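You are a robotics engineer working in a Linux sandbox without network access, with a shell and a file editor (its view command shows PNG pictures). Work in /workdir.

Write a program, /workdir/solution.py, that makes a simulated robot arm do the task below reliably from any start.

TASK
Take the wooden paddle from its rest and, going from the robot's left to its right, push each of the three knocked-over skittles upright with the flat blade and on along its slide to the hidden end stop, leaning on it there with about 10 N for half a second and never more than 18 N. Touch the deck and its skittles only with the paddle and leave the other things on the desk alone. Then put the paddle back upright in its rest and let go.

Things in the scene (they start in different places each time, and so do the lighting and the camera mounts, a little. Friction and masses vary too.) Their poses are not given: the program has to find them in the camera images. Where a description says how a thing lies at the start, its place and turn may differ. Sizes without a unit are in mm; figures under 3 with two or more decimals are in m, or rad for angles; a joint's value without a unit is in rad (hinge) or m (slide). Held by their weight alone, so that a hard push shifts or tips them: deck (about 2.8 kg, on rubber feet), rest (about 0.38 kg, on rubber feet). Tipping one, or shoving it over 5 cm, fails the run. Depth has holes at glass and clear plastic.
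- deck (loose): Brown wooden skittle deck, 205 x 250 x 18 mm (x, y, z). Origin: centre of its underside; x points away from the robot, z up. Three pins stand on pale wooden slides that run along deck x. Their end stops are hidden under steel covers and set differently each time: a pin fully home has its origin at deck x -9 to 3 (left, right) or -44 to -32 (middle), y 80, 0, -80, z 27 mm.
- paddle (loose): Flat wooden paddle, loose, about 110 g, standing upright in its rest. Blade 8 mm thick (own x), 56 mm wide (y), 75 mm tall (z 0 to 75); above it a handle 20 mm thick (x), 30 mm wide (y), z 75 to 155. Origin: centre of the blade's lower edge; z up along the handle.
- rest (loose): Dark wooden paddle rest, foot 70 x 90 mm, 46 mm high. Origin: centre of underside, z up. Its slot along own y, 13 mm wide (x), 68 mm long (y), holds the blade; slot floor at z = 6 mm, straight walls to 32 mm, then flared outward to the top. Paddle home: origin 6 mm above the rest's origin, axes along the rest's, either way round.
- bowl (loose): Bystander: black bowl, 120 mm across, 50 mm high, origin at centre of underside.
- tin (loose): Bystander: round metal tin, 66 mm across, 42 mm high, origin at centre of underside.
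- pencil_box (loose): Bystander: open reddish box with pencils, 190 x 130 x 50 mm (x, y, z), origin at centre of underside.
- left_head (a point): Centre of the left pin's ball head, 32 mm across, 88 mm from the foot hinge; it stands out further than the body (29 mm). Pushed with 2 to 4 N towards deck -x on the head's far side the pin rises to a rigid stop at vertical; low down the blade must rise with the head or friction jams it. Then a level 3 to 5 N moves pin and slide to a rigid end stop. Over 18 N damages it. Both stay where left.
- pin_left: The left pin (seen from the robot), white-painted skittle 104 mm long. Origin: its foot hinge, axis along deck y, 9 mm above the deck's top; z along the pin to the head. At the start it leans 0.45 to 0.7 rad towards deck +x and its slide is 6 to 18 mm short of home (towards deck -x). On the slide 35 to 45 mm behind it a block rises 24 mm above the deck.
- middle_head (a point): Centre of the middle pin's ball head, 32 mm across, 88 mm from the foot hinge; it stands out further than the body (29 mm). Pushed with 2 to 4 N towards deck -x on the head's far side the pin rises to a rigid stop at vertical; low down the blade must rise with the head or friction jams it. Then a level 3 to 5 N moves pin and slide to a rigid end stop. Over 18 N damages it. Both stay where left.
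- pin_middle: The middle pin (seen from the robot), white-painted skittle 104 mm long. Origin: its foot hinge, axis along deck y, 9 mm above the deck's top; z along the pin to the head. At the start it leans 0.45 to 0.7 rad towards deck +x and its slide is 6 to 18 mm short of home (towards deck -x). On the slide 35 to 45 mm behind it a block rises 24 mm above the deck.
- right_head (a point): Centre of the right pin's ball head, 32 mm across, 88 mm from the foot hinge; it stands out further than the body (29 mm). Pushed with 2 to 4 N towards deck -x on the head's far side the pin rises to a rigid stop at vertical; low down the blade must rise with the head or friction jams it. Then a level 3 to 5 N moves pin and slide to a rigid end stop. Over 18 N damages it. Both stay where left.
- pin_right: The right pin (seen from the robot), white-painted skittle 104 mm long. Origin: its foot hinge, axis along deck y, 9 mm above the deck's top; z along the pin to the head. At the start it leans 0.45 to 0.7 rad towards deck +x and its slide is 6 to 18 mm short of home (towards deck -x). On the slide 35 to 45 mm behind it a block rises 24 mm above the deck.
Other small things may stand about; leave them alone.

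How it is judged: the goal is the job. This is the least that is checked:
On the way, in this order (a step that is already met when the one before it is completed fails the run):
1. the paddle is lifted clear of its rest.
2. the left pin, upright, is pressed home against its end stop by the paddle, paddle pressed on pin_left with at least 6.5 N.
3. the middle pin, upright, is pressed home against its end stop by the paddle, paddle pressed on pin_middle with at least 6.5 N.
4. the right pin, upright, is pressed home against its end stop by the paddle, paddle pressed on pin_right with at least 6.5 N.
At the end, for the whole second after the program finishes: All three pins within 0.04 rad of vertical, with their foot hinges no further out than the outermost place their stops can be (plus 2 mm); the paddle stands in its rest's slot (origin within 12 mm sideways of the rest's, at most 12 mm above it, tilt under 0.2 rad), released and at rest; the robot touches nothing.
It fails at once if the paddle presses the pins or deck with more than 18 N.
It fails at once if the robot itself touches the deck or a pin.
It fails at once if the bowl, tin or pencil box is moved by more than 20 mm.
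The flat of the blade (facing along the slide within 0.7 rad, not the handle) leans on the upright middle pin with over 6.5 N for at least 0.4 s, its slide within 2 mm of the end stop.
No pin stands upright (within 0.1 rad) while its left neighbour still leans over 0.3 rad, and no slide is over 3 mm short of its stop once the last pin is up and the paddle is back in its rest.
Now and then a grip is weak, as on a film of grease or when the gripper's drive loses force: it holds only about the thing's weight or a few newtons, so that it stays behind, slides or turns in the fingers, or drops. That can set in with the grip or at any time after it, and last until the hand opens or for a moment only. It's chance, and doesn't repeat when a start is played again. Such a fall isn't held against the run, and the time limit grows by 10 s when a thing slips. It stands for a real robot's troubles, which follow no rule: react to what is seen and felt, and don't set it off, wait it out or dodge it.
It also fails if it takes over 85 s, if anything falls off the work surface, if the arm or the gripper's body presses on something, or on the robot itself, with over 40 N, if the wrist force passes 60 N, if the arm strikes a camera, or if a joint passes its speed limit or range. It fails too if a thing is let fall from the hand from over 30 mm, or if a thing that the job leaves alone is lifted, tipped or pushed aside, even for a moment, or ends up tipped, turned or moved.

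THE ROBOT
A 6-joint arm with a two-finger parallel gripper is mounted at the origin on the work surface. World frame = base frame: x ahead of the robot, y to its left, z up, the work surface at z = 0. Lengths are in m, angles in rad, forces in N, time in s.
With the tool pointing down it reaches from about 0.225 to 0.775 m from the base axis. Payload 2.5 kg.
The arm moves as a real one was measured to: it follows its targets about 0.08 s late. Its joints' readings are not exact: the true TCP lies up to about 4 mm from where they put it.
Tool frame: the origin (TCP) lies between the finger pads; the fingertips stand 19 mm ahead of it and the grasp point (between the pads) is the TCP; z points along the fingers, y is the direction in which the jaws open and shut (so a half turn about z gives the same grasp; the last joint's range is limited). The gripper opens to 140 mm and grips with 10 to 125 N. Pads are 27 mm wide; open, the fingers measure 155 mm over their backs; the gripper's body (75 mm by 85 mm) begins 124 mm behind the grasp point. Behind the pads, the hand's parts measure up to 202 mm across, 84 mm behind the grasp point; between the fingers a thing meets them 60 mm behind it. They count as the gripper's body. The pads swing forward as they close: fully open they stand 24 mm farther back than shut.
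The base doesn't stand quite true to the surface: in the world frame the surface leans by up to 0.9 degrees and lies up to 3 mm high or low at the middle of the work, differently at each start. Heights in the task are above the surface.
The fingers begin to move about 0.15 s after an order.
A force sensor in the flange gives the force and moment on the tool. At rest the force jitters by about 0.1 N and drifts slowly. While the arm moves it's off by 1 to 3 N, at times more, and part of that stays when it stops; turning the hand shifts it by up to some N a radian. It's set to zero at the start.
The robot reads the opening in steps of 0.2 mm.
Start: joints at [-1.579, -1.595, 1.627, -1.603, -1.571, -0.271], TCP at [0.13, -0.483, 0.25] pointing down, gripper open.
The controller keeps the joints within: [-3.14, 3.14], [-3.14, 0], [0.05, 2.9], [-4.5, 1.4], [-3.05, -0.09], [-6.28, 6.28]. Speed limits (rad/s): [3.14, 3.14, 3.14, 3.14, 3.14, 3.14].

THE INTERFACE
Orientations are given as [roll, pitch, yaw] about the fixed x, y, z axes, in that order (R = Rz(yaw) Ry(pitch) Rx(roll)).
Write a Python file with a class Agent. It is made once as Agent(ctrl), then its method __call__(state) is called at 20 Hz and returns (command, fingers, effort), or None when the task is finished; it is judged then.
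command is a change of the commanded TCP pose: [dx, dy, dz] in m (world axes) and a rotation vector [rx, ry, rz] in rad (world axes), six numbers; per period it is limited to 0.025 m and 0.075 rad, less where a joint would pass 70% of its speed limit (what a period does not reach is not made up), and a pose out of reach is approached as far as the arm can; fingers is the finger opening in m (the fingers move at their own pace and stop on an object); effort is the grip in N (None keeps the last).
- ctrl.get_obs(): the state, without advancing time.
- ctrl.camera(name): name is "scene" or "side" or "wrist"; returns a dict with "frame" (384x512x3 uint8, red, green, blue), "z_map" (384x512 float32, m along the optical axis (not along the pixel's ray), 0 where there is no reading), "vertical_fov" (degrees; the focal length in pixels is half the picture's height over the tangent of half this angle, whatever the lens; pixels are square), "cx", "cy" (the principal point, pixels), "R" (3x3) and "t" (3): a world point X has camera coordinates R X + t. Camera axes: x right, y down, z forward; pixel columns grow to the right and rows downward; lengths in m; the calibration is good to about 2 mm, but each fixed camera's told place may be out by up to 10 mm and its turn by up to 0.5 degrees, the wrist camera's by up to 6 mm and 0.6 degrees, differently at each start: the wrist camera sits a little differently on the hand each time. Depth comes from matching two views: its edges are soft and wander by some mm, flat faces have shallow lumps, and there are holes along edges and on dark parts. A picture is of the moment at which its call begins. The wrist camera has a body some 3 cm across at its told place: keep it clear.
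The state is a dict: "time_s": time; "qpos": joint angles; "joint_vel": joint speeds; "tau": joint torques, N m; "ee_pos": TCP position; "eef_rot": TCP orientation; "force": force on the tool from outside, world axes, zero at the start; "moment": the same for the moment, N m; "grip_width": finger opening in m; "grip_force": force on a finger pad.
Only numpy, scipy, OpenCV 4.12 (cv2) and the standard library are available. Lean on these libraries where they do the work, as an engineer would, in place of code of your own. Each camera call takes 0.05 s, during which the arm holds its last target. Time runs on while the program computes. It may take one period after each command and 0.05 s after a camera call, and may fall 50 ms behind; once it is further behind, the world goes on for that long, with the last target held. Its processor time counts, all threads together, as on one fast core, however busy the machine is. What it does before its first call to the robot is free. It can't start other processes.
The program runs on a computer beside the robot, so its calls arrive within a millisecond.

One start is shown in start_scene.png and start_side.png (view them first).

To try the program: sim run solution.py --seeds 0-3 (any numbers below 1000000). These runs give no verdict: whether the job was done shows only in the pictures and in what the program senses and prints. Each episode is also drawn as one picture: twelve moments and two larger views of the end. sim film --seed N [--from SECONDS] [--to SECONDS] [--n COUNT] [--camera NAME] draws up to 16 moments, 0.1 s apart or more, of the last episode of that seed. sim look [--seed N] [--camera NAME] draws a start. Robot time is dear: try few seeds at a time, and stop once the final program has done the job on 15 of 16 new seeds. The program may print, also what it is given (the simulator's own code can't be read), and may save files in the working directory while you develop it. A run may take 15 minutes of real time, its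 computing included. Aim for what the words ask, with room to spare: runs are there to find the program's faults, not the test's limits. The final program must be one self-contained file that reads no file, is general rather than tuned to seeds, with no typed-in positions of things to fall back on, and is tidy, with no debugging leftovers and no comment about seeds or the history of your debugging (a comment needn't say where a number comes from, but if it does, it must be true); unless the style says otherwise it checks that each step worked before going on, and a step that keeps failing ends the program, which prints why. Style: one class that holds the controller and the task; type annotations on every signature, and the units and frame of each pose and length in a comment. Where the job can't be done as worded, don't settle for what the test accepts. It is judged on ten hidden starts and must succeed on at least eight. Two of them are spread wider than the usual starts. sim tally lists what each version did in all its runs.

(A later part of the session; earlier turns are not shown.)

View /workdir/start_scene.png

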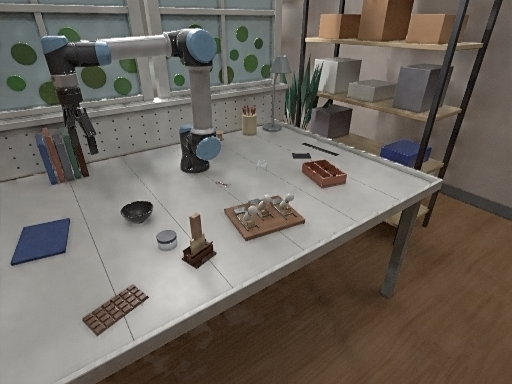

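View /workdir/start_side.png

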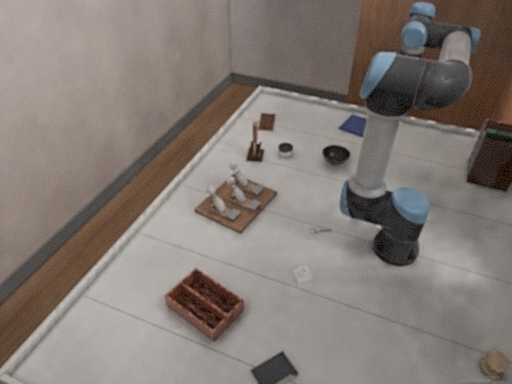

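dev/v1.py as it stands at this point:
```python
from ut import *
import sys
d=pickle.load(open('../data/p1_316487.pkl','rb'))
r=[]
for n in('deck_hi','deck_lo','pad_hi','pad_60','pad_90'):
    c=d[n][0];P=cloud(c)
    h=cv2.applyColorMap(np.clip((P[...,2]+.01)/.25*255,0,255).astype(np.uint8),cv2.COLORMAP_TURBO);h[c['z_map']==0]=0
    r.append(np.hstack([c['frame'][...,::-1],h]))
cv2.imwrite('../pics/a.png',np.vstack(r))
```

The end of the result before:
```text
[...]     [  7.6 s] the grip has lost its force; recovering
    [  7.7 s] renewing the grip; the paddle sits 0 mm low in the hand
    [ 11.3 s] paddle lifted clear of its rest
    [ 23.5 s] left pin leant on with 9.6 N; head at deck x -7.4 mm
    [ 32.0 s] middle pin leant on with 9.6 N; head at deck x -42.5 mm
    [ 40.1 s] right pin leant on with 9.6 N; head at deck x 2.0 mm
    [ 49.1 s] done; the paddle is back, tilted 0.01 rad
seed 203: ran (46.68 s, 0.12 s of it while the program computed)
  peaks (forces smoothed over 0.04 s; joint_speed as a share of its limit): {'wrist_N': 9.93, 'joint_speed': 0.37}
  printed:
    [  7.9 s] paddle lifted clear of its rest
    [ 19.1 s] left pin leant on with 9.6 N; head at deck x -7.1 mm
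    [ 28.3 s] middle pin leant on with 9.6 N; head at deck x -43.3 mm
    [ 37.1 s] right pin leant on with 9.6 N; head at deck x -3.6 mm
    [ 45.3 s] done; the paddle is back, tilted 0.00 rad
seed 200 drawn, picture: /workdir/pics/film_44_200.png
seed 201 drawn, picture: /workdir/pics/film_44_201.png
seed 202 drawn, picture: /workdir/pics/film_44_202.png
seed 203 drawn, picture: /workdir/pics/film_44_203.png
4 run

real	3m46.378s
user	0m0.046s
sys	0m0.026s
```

```bash
cd /workdir; time sim run solution.py --seeds 204-207; sim run solution.py --seeds 208-211
```

```text
seed 204: ran (47.87 s, 0.12 s of it while the program computed)
  peaks (forces smoothed over 0.04 s; joint_speed as a share of its limit): {'wrist_N': 9.89, 'joint_speed': 0.4}
  printed:
    [  8.9 s] paddle lifted clear of its rest
    [ 20.2 s] left pin leant on with 9.6 N; head at deck x -0.6 mm
    [ 28.3 s] middle pin leant on with 9.6 N; head at deck x -44.4 mm
    [ 36.8 s] right pin leant on with 9.5 N; head at deck x -4.7 mm
    [ 46.5 s] done; the paddle is back, tilted 0.02 rad
seed 205: ran (44.2 s)
  peaks (forces smoothed over 0.04 s; joint_speed as a share of its limit): {'wrist_N': 9.84, 'joint_speed': 0.33}
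  printed:
    [  8.1 s] paddle lifted clear of its rest
    [ 18.4 s] left pin leant on with 9.5 N; head at deck x -0.4 mm
    [ 25.1 s] middle pin leant on with 9.6 N; head at deck x -31.7 mm
    [ 34.1 s] right pin leant on with 9.6 N; head at deck x -4.7 mm
    [ 42.9 s] done; the paddle is back, tilted 0.01 rad
seed 206: ran (47.33 s, 0.07 s of it while the program computed)
  peaks (forces smoothed over 0.04 s; joint_speed as a share of its limit): {'wrist_N': 9.86, 'joint_speed': 0.36}
  printed:
    [  8.5 s] paddle lifted clear of its rest
    [ 19.4 s] left pin leant on with 9.5 N; head at deck x -5.0 mm
    [ 27.4 s] middle pin leant on with 9.6 N; head at deck x -42.9 mm
    [ 35.3 s] right pin leant on with 9.7 N; head at deck x -2.0 mm
    [ 46.0 s] done; the paddle is back, tilted 0.01 rad
seed 207: ran (45.11 s, 0.11 s of it while the program computed)
  peaks (forces smoothed over 0.04 s; joint_speed as a share of its limit): {'wrist_N': 9.84, 'joint_speed': 0.35}
  printed:
    [  8.1 s] paddle lifted clear of its rest
    [ 19.4 s] left pin leant on with 9.6 N; head at deck x -3.6 mm
    [ 26.9 s] middle pin leant on with 9.6 N; head at deck x -32.5 mm
    [ 35.2 s] right pin leant on with 9.5 N; head at deck x -5.3 mm
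    [ 43.8 s] done; the paddle is back, tilted 0.03 rad
seed 204 drawn, picture: /workdir/pics/film_48_204.png
seed 205 drawn, picture: /workdir/pics/film_48_205.png
seed 206 drawn, picture: /workdir/pics/film_48_206.png
seed 207 drawn, picture: /workdir/pics/film_48_207.png
4 run
seed 208: ran (49.11 s, 0.11 s of it while the program computed)
  peaks (forces smoothed over 0.04 s; joint_speed as a share of its limit): {'wrist_N': 9.75, 'joint_speed': 0.38}
  printed:
    [  9.1 s] paddle lifted clear of its rest
    [ 21.5 s] left pin leant on with 9.6 N; head at deck x -7.8 mm
    [ 29.3 s] middle pin leant on with 9.5 N; head at deck x -39.5 mm
    [ 37.7 s] right pin leant on with 9.6 N; head at deck x -5.9 mm
    [ 47.8 s] done; the paddle is back, tilted 0.02 rad
seed 209: ran (42.82 s, 0.12 s of it while the program computed)
  peaks (forces smoothed over 0.04 s; joint_speed as a share of its limit): {'wrist_N': 9.84, 'joint_speed': 0.38}
  printed:
    [  8.2 s] paddle lifted clear of its rest
    [ 18.2 s] left pin leant on with 9.6 N; head at deck x -7.8 mm
    [ 25.9 s] middle pin leant on with 9.6 N; head at deck x -40.5 mm
    [ 33.5 s] right pin leant on with 9.5 N; head at deck x -3.1 mm
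    [ 41.5 s] done; the paddle is back, tilted 0.01 rad
seed 210: ran (43.31 s, 0.06 s of it while the program computed)
  peaks (forces smoothed over 0.04 s; joint_speed as a share of its limit): {'wrist_N': 9.73, 'joint_speed': 0.36}
  printed:
    [  8.1 s] paddle lifted clear of its rest
    [ 18.6 s] left pin leant on with 9.6 N; head at deck x 2.1 mm
    [ 25.5 s] middle pin leant on with 9.6 N; head at deck x -35.6 mm
    [ 33.1 s] right pin leant on with 9.6 N; head at deck x -0.3 mm
    [ 42.0 s] done; the paddle is back, tilted 0.01 rad
seed 211: ran (44.23 s, 0.12 s of it while the program computed)
  peaks (forces smoothed over 0.04 s; joint_speed as a share of its limit): {'wrist_N': 9.76, 'joint_speed': 0.39}
  printed:
    [  8.1 s] paddle lifted clear of its rest
    [ 18.2 s] left pin leant on with 9.6 N; head at deck x 1.9 mm
    [ 26.2 s] middle pin leant on with 9.6 N; head at deck x -40.2 mm
    [ 34.1 s] right pin leant on with 9.6 N; head at deck x -6.1 mm
    [ 42.9 s] done; the paddle is back, tilted 0.02 rad
seed 208 drawn, picture: /workdir/pics/film_52_208.png
seed 209 drawn, picture: /workdir/pics/film_52_209.png
seed 210 drawn, picture: /workdir/pics/film_52_210.png
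seed 211 drawn, picture: /workdir/pics/film_52_211.png
4 run

real	3m35.221s
user	0m0.055s
sys	0m0.024s
```

```bash
cd /workdir; sim run solution.py --seeds 212-215; python3 - <<'E'
import cv2,glob,numpy as np
ims=[]
for s in range(200,216):
    im=cv2.imread(glob.glob(f'pics/film_*_{s}.png')[0])[675:,600:]
    im=cv2.resize(im[110:390,170:450],(400,400),interpolation=cv2.INTER_CUBIC);cv2.putText(im,str(s),(5,20),0,.7,(0,255,255),2);ims.append(im)
cv2.imwrite('pics/a.png',np.vstack([np.hstack(ims[i:i+4]) for i in range(0,16,4)]))
E
```

View /workdir/pics/a.png

```text
seed 212: ran (47.83 s, 0.08 s of it while the program computed)
  peaks (forces smoothed over 0.04 s; joint_speed as a share of its limit): {'wrist_N': 9.76, 'joint_speed': 0.4}
  printed:
    [  8.1 s] paddle lifted clear of its rest
    [ 20.1 s] left pin leant on with 9.6 N; head at deck x -0.4 mm
    [ 28.7 s] middle pin leant on with 9.6 N; head at deck x -37.4 mm
    [ 36.8 s] right pin leant on with 9.6 N; head at deck x -3.4 mm
    [ 46.5 s] done; the paddle is back, tilted 0.01 rad
seed 213: ran (47.3 s, 0.1 s of it while the program computed)
  peaks (forces smoothed over 0.04 s; joint_speed as a share of its limit): {'wrist_N': 9.84, 'joint_speed': 0.43}
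  printed:
    [  8.6 s] paddle lifted clear of its rest
    [ 19.1 s] left pin leant on with 9.6 N; head at deck x -2.1 mm
    [ 28.4 s] middle pin leant on with 9.6 N; head at deck x -44.9 mm
    [ 36.6 s] right pin leant on with 9.6 N; head at deck x -4.6 mm
    [ 46.0 s] done; the paddle is back, tilted 0.01 rad
seed 214: ran (54.77 s, 0.12 s of it while the program computed)
  peaks (forces smoothed over 0.04 s; joint_speed as a share of its limit): {'wrist_N': 9.97, 'joint_speed': 0.42}
  printed:
    [  8.4 s] paddle lifted clear of its rest
    [ 14.9 s] the grip has lost its force; recovering
    [ 14.9 s] renewing the grip; the paddle sits 0 mm low in the hand
    [ 27.2 s] left pin leant on with 9.6 N; head at deck x -7.0 mm
    [ 36.2 s] middle pin leant on with 9.6 N; head at deck x -42.8 mm
    [ 44.8 s] right pin leant on with 9.6 N; head at deck x -5.7 mm
    [ 53.4 s] done; the paddle is back, tilted 0.02 rad
seed 215: ran (46.21 s, 0.11 s of it while the program computed)
  peaks (forces smoothed over 0.04 s; joint_speed as a share of its limit): {'wrist_N': 9.76, 'joint_speed': 0.37}
  printed:
    [  7.9 s] paddle lifted clear of its rest
    [ 19.4 s] left pin leant on with 9.6 N; head at deck x -6.7 mm
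    [ 27.8 s] middle pin leant on with 9.6 N; head at deck x -37.9 mm
    [ 36.6 s] right pin leant on with 9.6 N; head at deck x -6.4 mm
    [ 44.9 s] done; the paddle is back, tilted 0.03 rad
seed 212 drawn, picture: /workdir/pics/film_56_212.png
seed 213 drawn, picture: /workdir/pics/film_56_213.png
seed 214 drawn, picture: /workdir/pics/film_56_214.png
seed 215 drawn, picture: /workdir/pics/film_56_215.png
4 run
```

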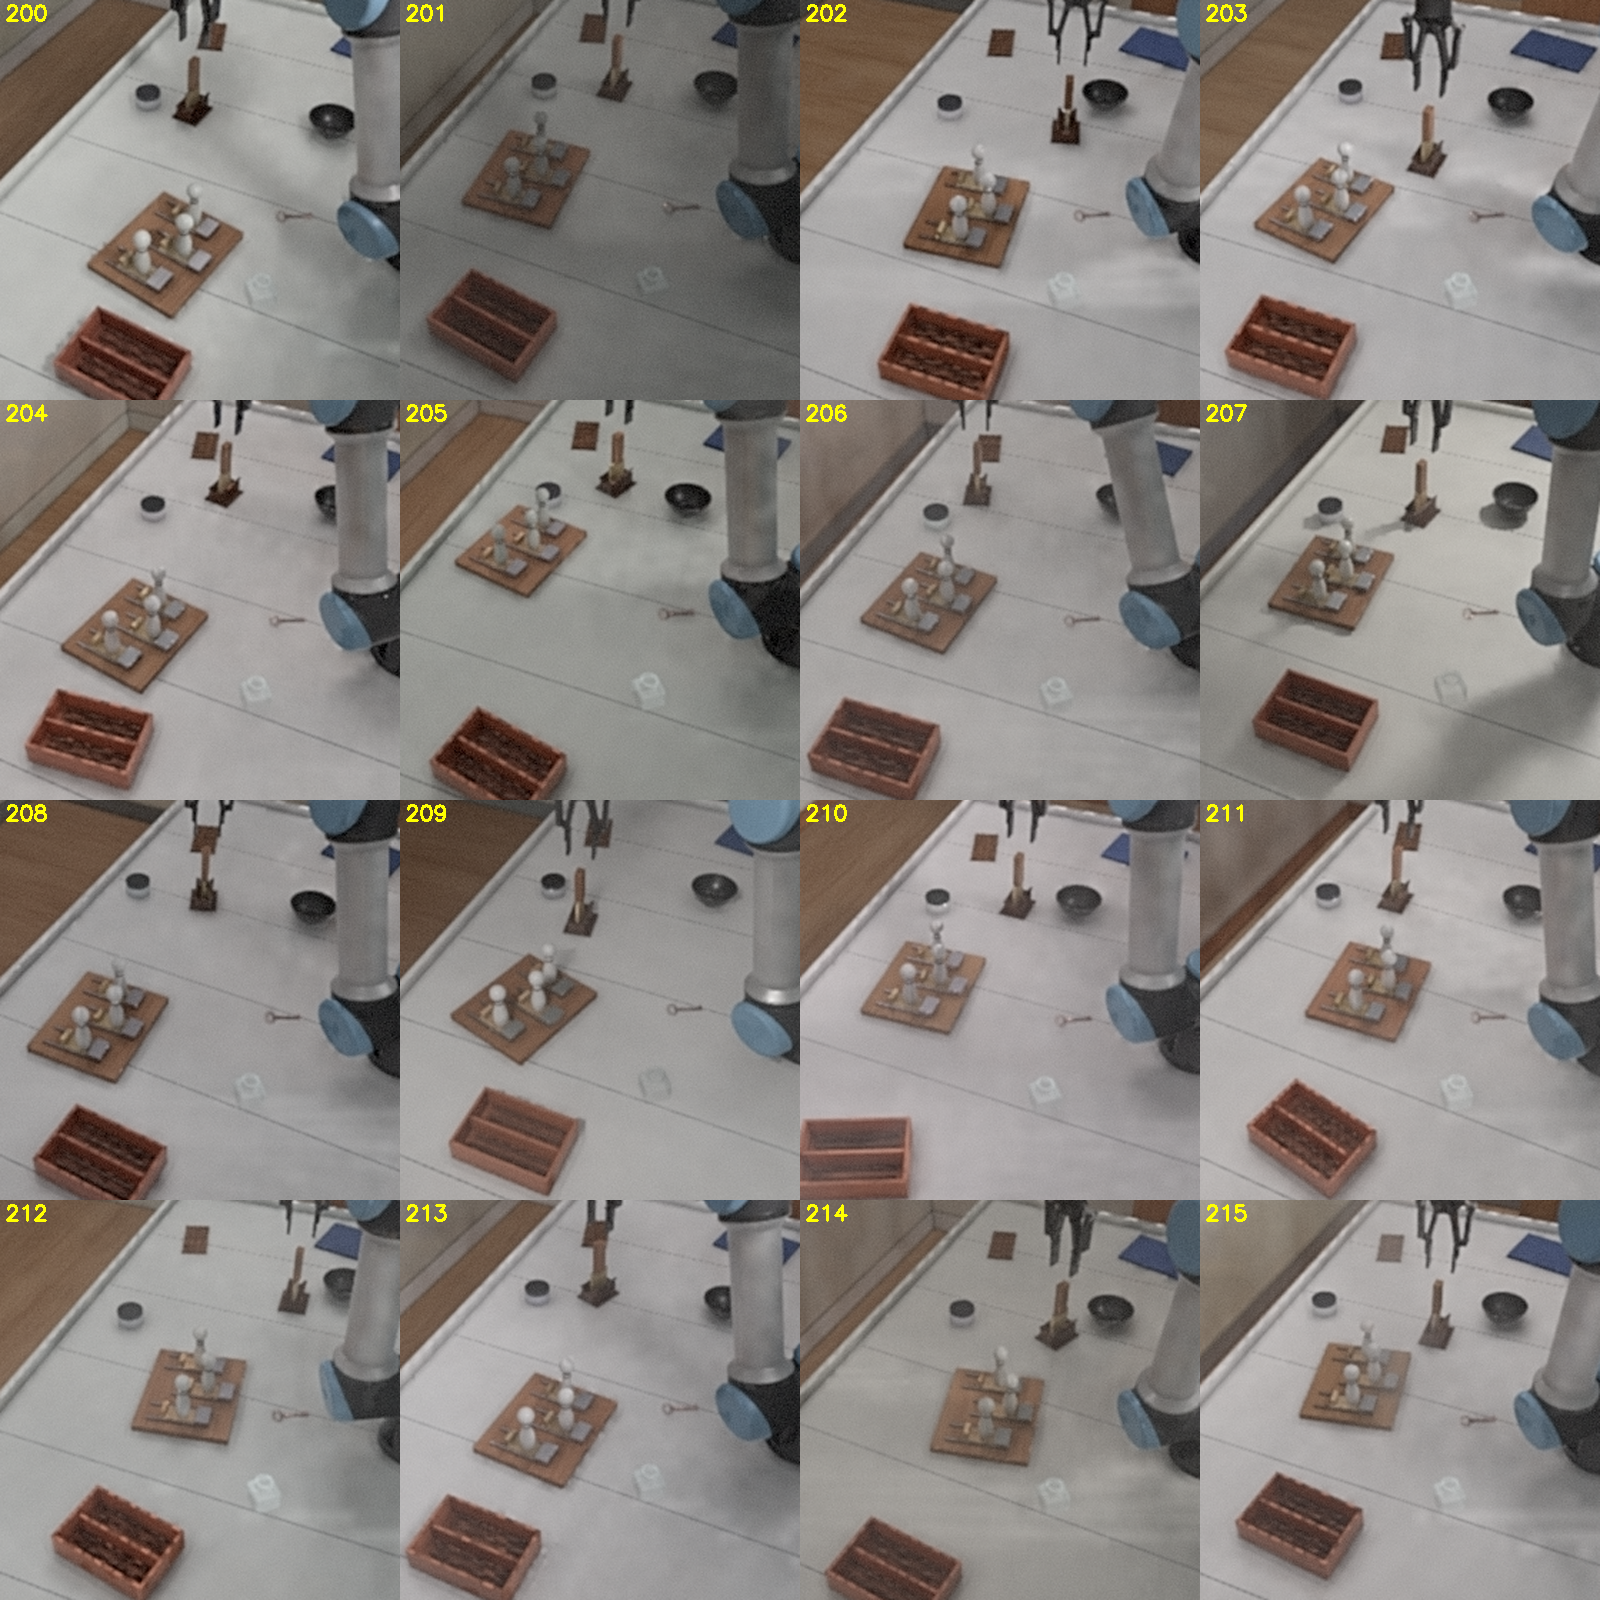

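```bash
cd /workdir; python3 - <<'E'
import ast,re
src=open('solution.py').read();t=ast.parse(src)
fs=[n for n in ast.walk(t) if isinstance(n,ast.FunctionDef)]
print('classes',[n.name for n in ast.walk(t) if isinstance(n,ast.ClassDef)])
print('unannotated',[f.name for f in fs if f.returns is None or any(a.annotation is None and a.arg!='self' for a in f.args.args)])
print('unused',[f.name for f in fs if src.count(f.name)<2 and not f.name.startswith('__')],[c for c in set(re.findall(r'\b[A-Z][A-Z_]{3,}\b',src)) if src.count(c)<2])
print(re.findall(r'seed|open\(|pickle|debug',src))
E
rm -rf data __pycache__; sim tally
```

```text
classes ['Agent']
unannotated []
unused [] ['MORPH_GRADIENT']
[]
version 1, dev/probe0.py: 8 runs, on seeds 0-7; peak wrist force 0 N, highest fall 0 mm, largest shift of a thing to be left alone 0 mm
version 2, dev/probe1.py: 4 runs, on seeds 0-3; peak wrist force 1 N, highest fall 0 mm, largest shift of a thing to be left alone 0 mm
version 3, dev/logged.py: 2 runs, on seeds 0-1; peak wrist force 10 N, highest fall 0 mm, largest shift of a thing to be left alone 0 mm
version 4, dev/logged.py: 4 runs, on seeds 2-5; peak wrist force 12 N, highest fall 0 mm, largest shift of a thing to be left alone 0 mm
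version 5, dev/logged.py: 8 runs, on seeds 6-11; peak wrist force 10 N, highest fall 30 mm, largest shift of a thing to be left alone 0 mm
version 6, dev/fault.py: 8 runs, on seeds 0-6; peak wrist force 10 N, highest fall 39 mm, largest shift of a thing to be left alone 22 mm
version 7, solution.py: 4 runs, on seeds 100-103; peak wrist force 10 N, highest fall 0 mm, largest shift of a thing to be left alone 0 mm
version 8, dev/timed.py: 2 runs, on seeds 104-105; peak wrist force 10 N, highest fall 0 mm, largest shift of a thing to be left alone 0 mm
version 9, solution.py as it stands: 16 runs, on seeds 200-215; peak wrist force 10 N, highest fall 0 mm, largest shift of a thing to be left alone 0 mm
```

```bash
cd /workdir; sim tally dev/fault.py; python3 - <<'E'
import cv2,numpy as np
ims=[]
for n in ('30_0','30_1','30_2','30_3','34_3','34_4','34_5','34_6'):
    im=cv2.imread(f'pics/film_{n}.png');a=im[:225,:300];b=im[450:675,900:]
    r=np.hstack([a,b,np.clip(cv2.absdiff(a,b).astype(int)*3,0,255).astype(np.uint8)]).reshape(225,3,300,3)[85:205,:,10:230].reshape(120,660,3)
    r=cv2.resize(r,None,fx=2,fy=2,interpolation=cv2.INTER_CUBIC);cv2.putText(r,n,(5,20),0,.7,(0,255,255),2);ims.append(r)
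cv2.imwrite('pics/a.png',np.vstack(ims))
E
sim film --seed 3 --from 10.8 --to 22 --n 16 --camera wrist
```

View /workdir/pics/a.png

```text
version 1, dev/probe0.py: 8 runs, on seeds 0-7; peak wrist force 0 N, highest fall 0 mm, largest shift of a thing to be left alone 0 mm
version 2, dev/probe1.py: 4 runs, on seeds 0-3; peak wrist force 1 N, highest fall 0 mm, largest shift of a thing to be left alone 0 mm
version 3, dev/logged.py: 2 runs, on seeds 0-1; peak wrist force 10 N, highest fall 0 mm, largest shift of a thing to be left alone 0 mm
version 4, dev/logged.py: 4 runs, on seeds 2-5; peak wrist force 12 N, highest fall 0 mm, largest shift of a thing to be left alone 0 mm
version 5, dev/logged.py: 8 runs, on seeds 6-11; peak wrist force 10 N, highest fall 30 mm, largest shift of a thing to be left alone 0 mm
version 6, dev/fault.py as it stands: 8 runs, on seeds 0-6; peak wrist force 10 N, highest fall 39 mm, largest shift of a thing to be left alone 22 mm
version 7, solution.py: 4 runs, on seeds 100-103; peak wrist force 10 N, highest fall 0 mm, largest shift of a thing to be left alone 0 mm
version 8, dev/timed.py: 2 runs, on seeds 104-105; peak wrist force 10 N, highest fall 0 mm, largest shift of a thing to be left alone 0 mm
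version 9, solution.py: 16 runs, on seeds 200-215; peak wrist force 10 N, highest fall 0 mm, largest shift of a thing to be left alone 0 mm
picture: /workdir/pics/part_4_3.png
```

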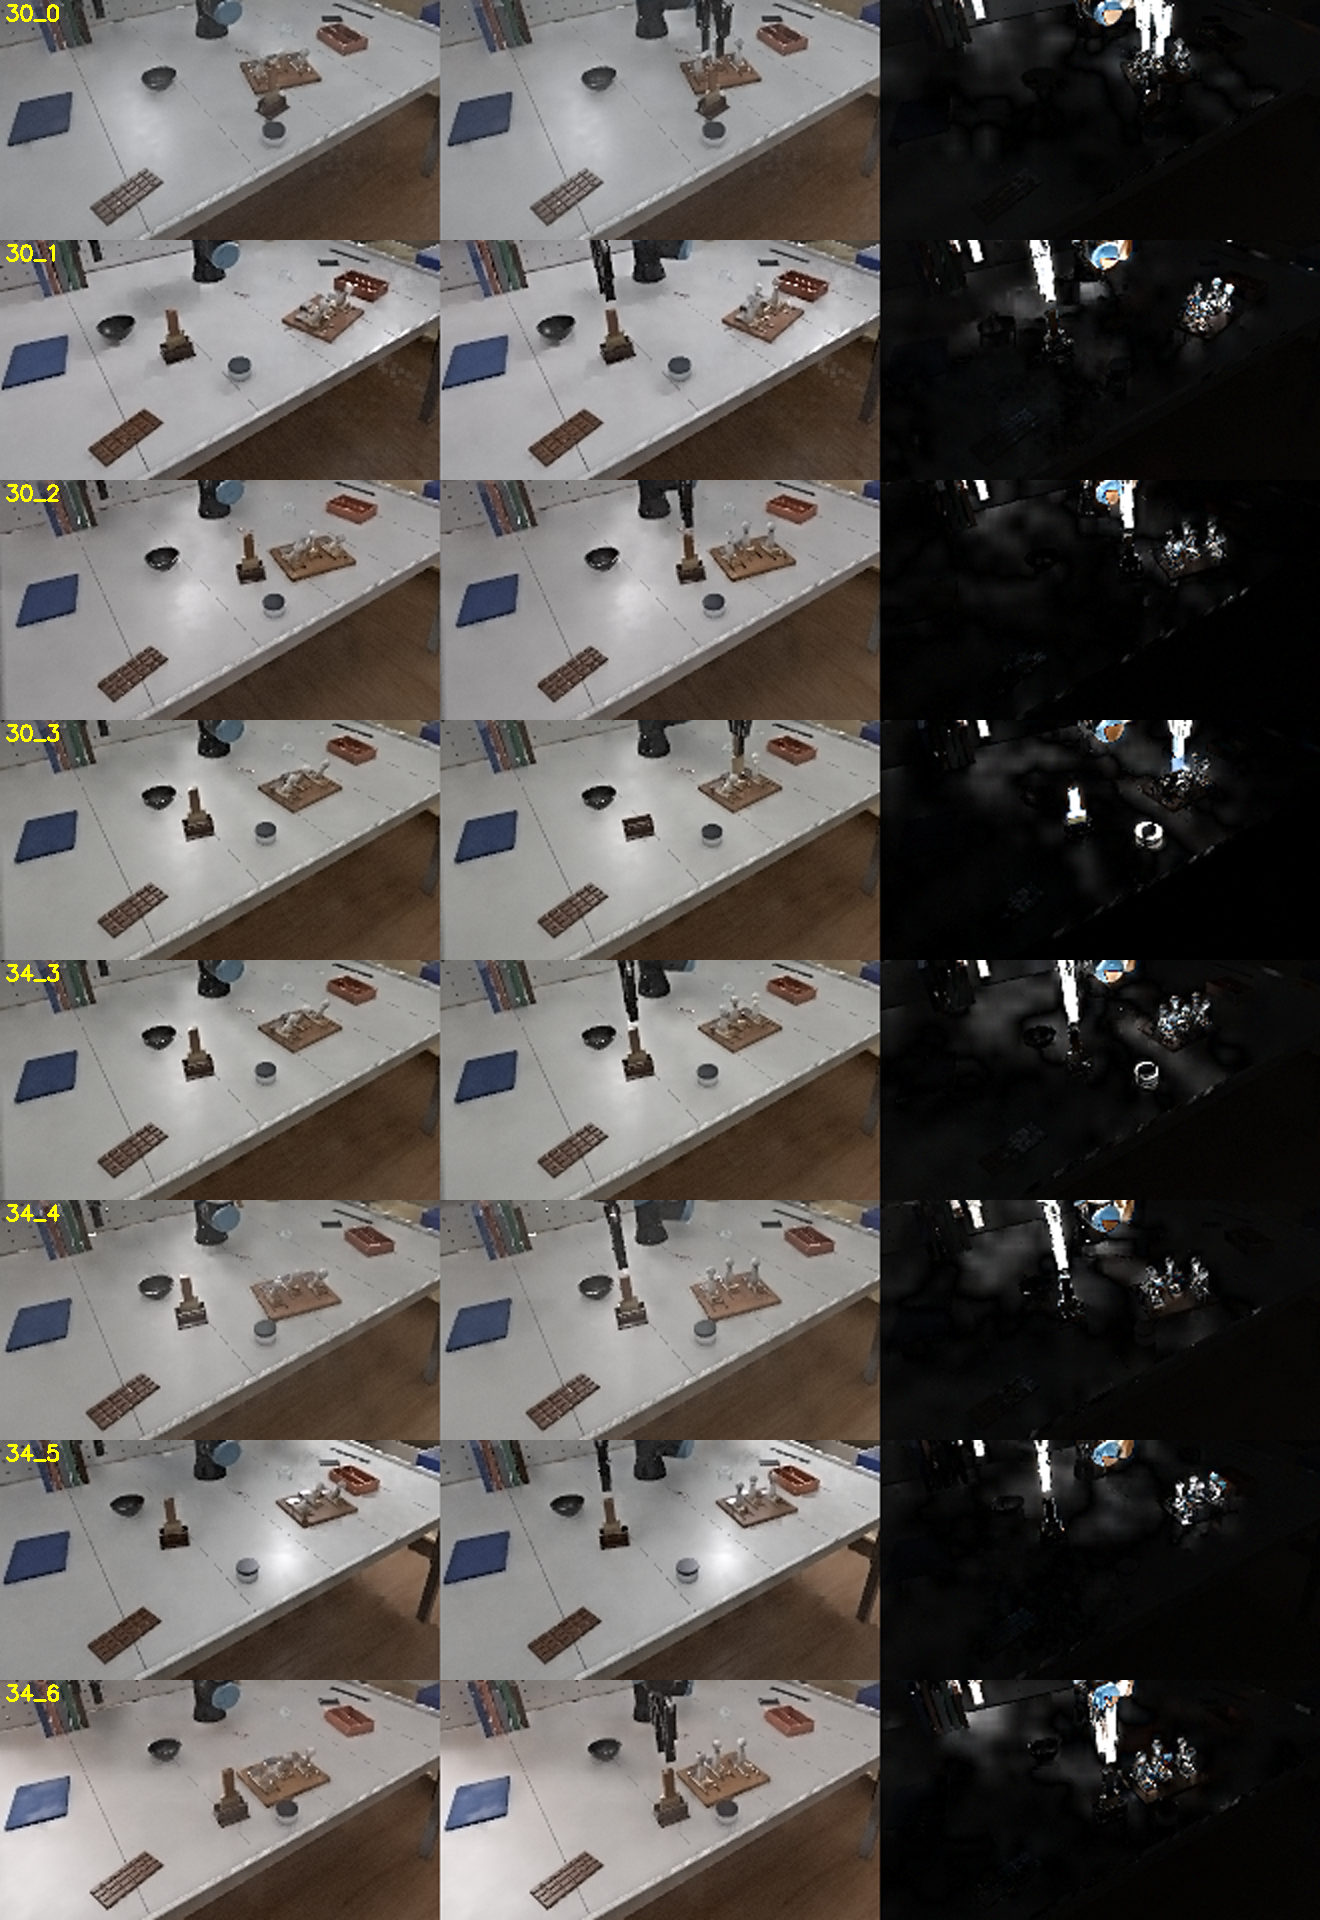

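```bash
cd /workdir; sim film --seed 3 --from 11 --to 12.5 --n 16 --camera wrist
```

View /workdir/pics/part_5_3.png

```text
picture: /workdir/pics/part_5_3.png
```

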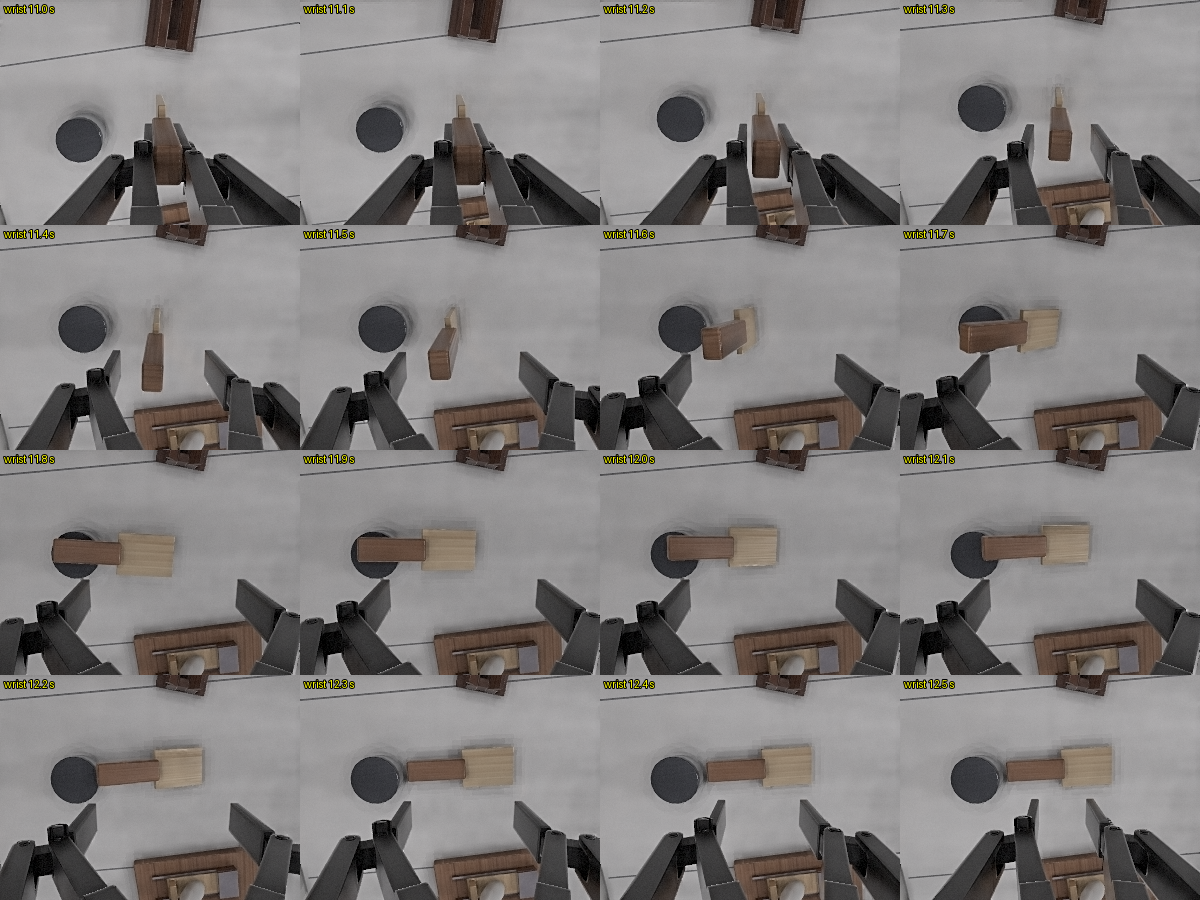

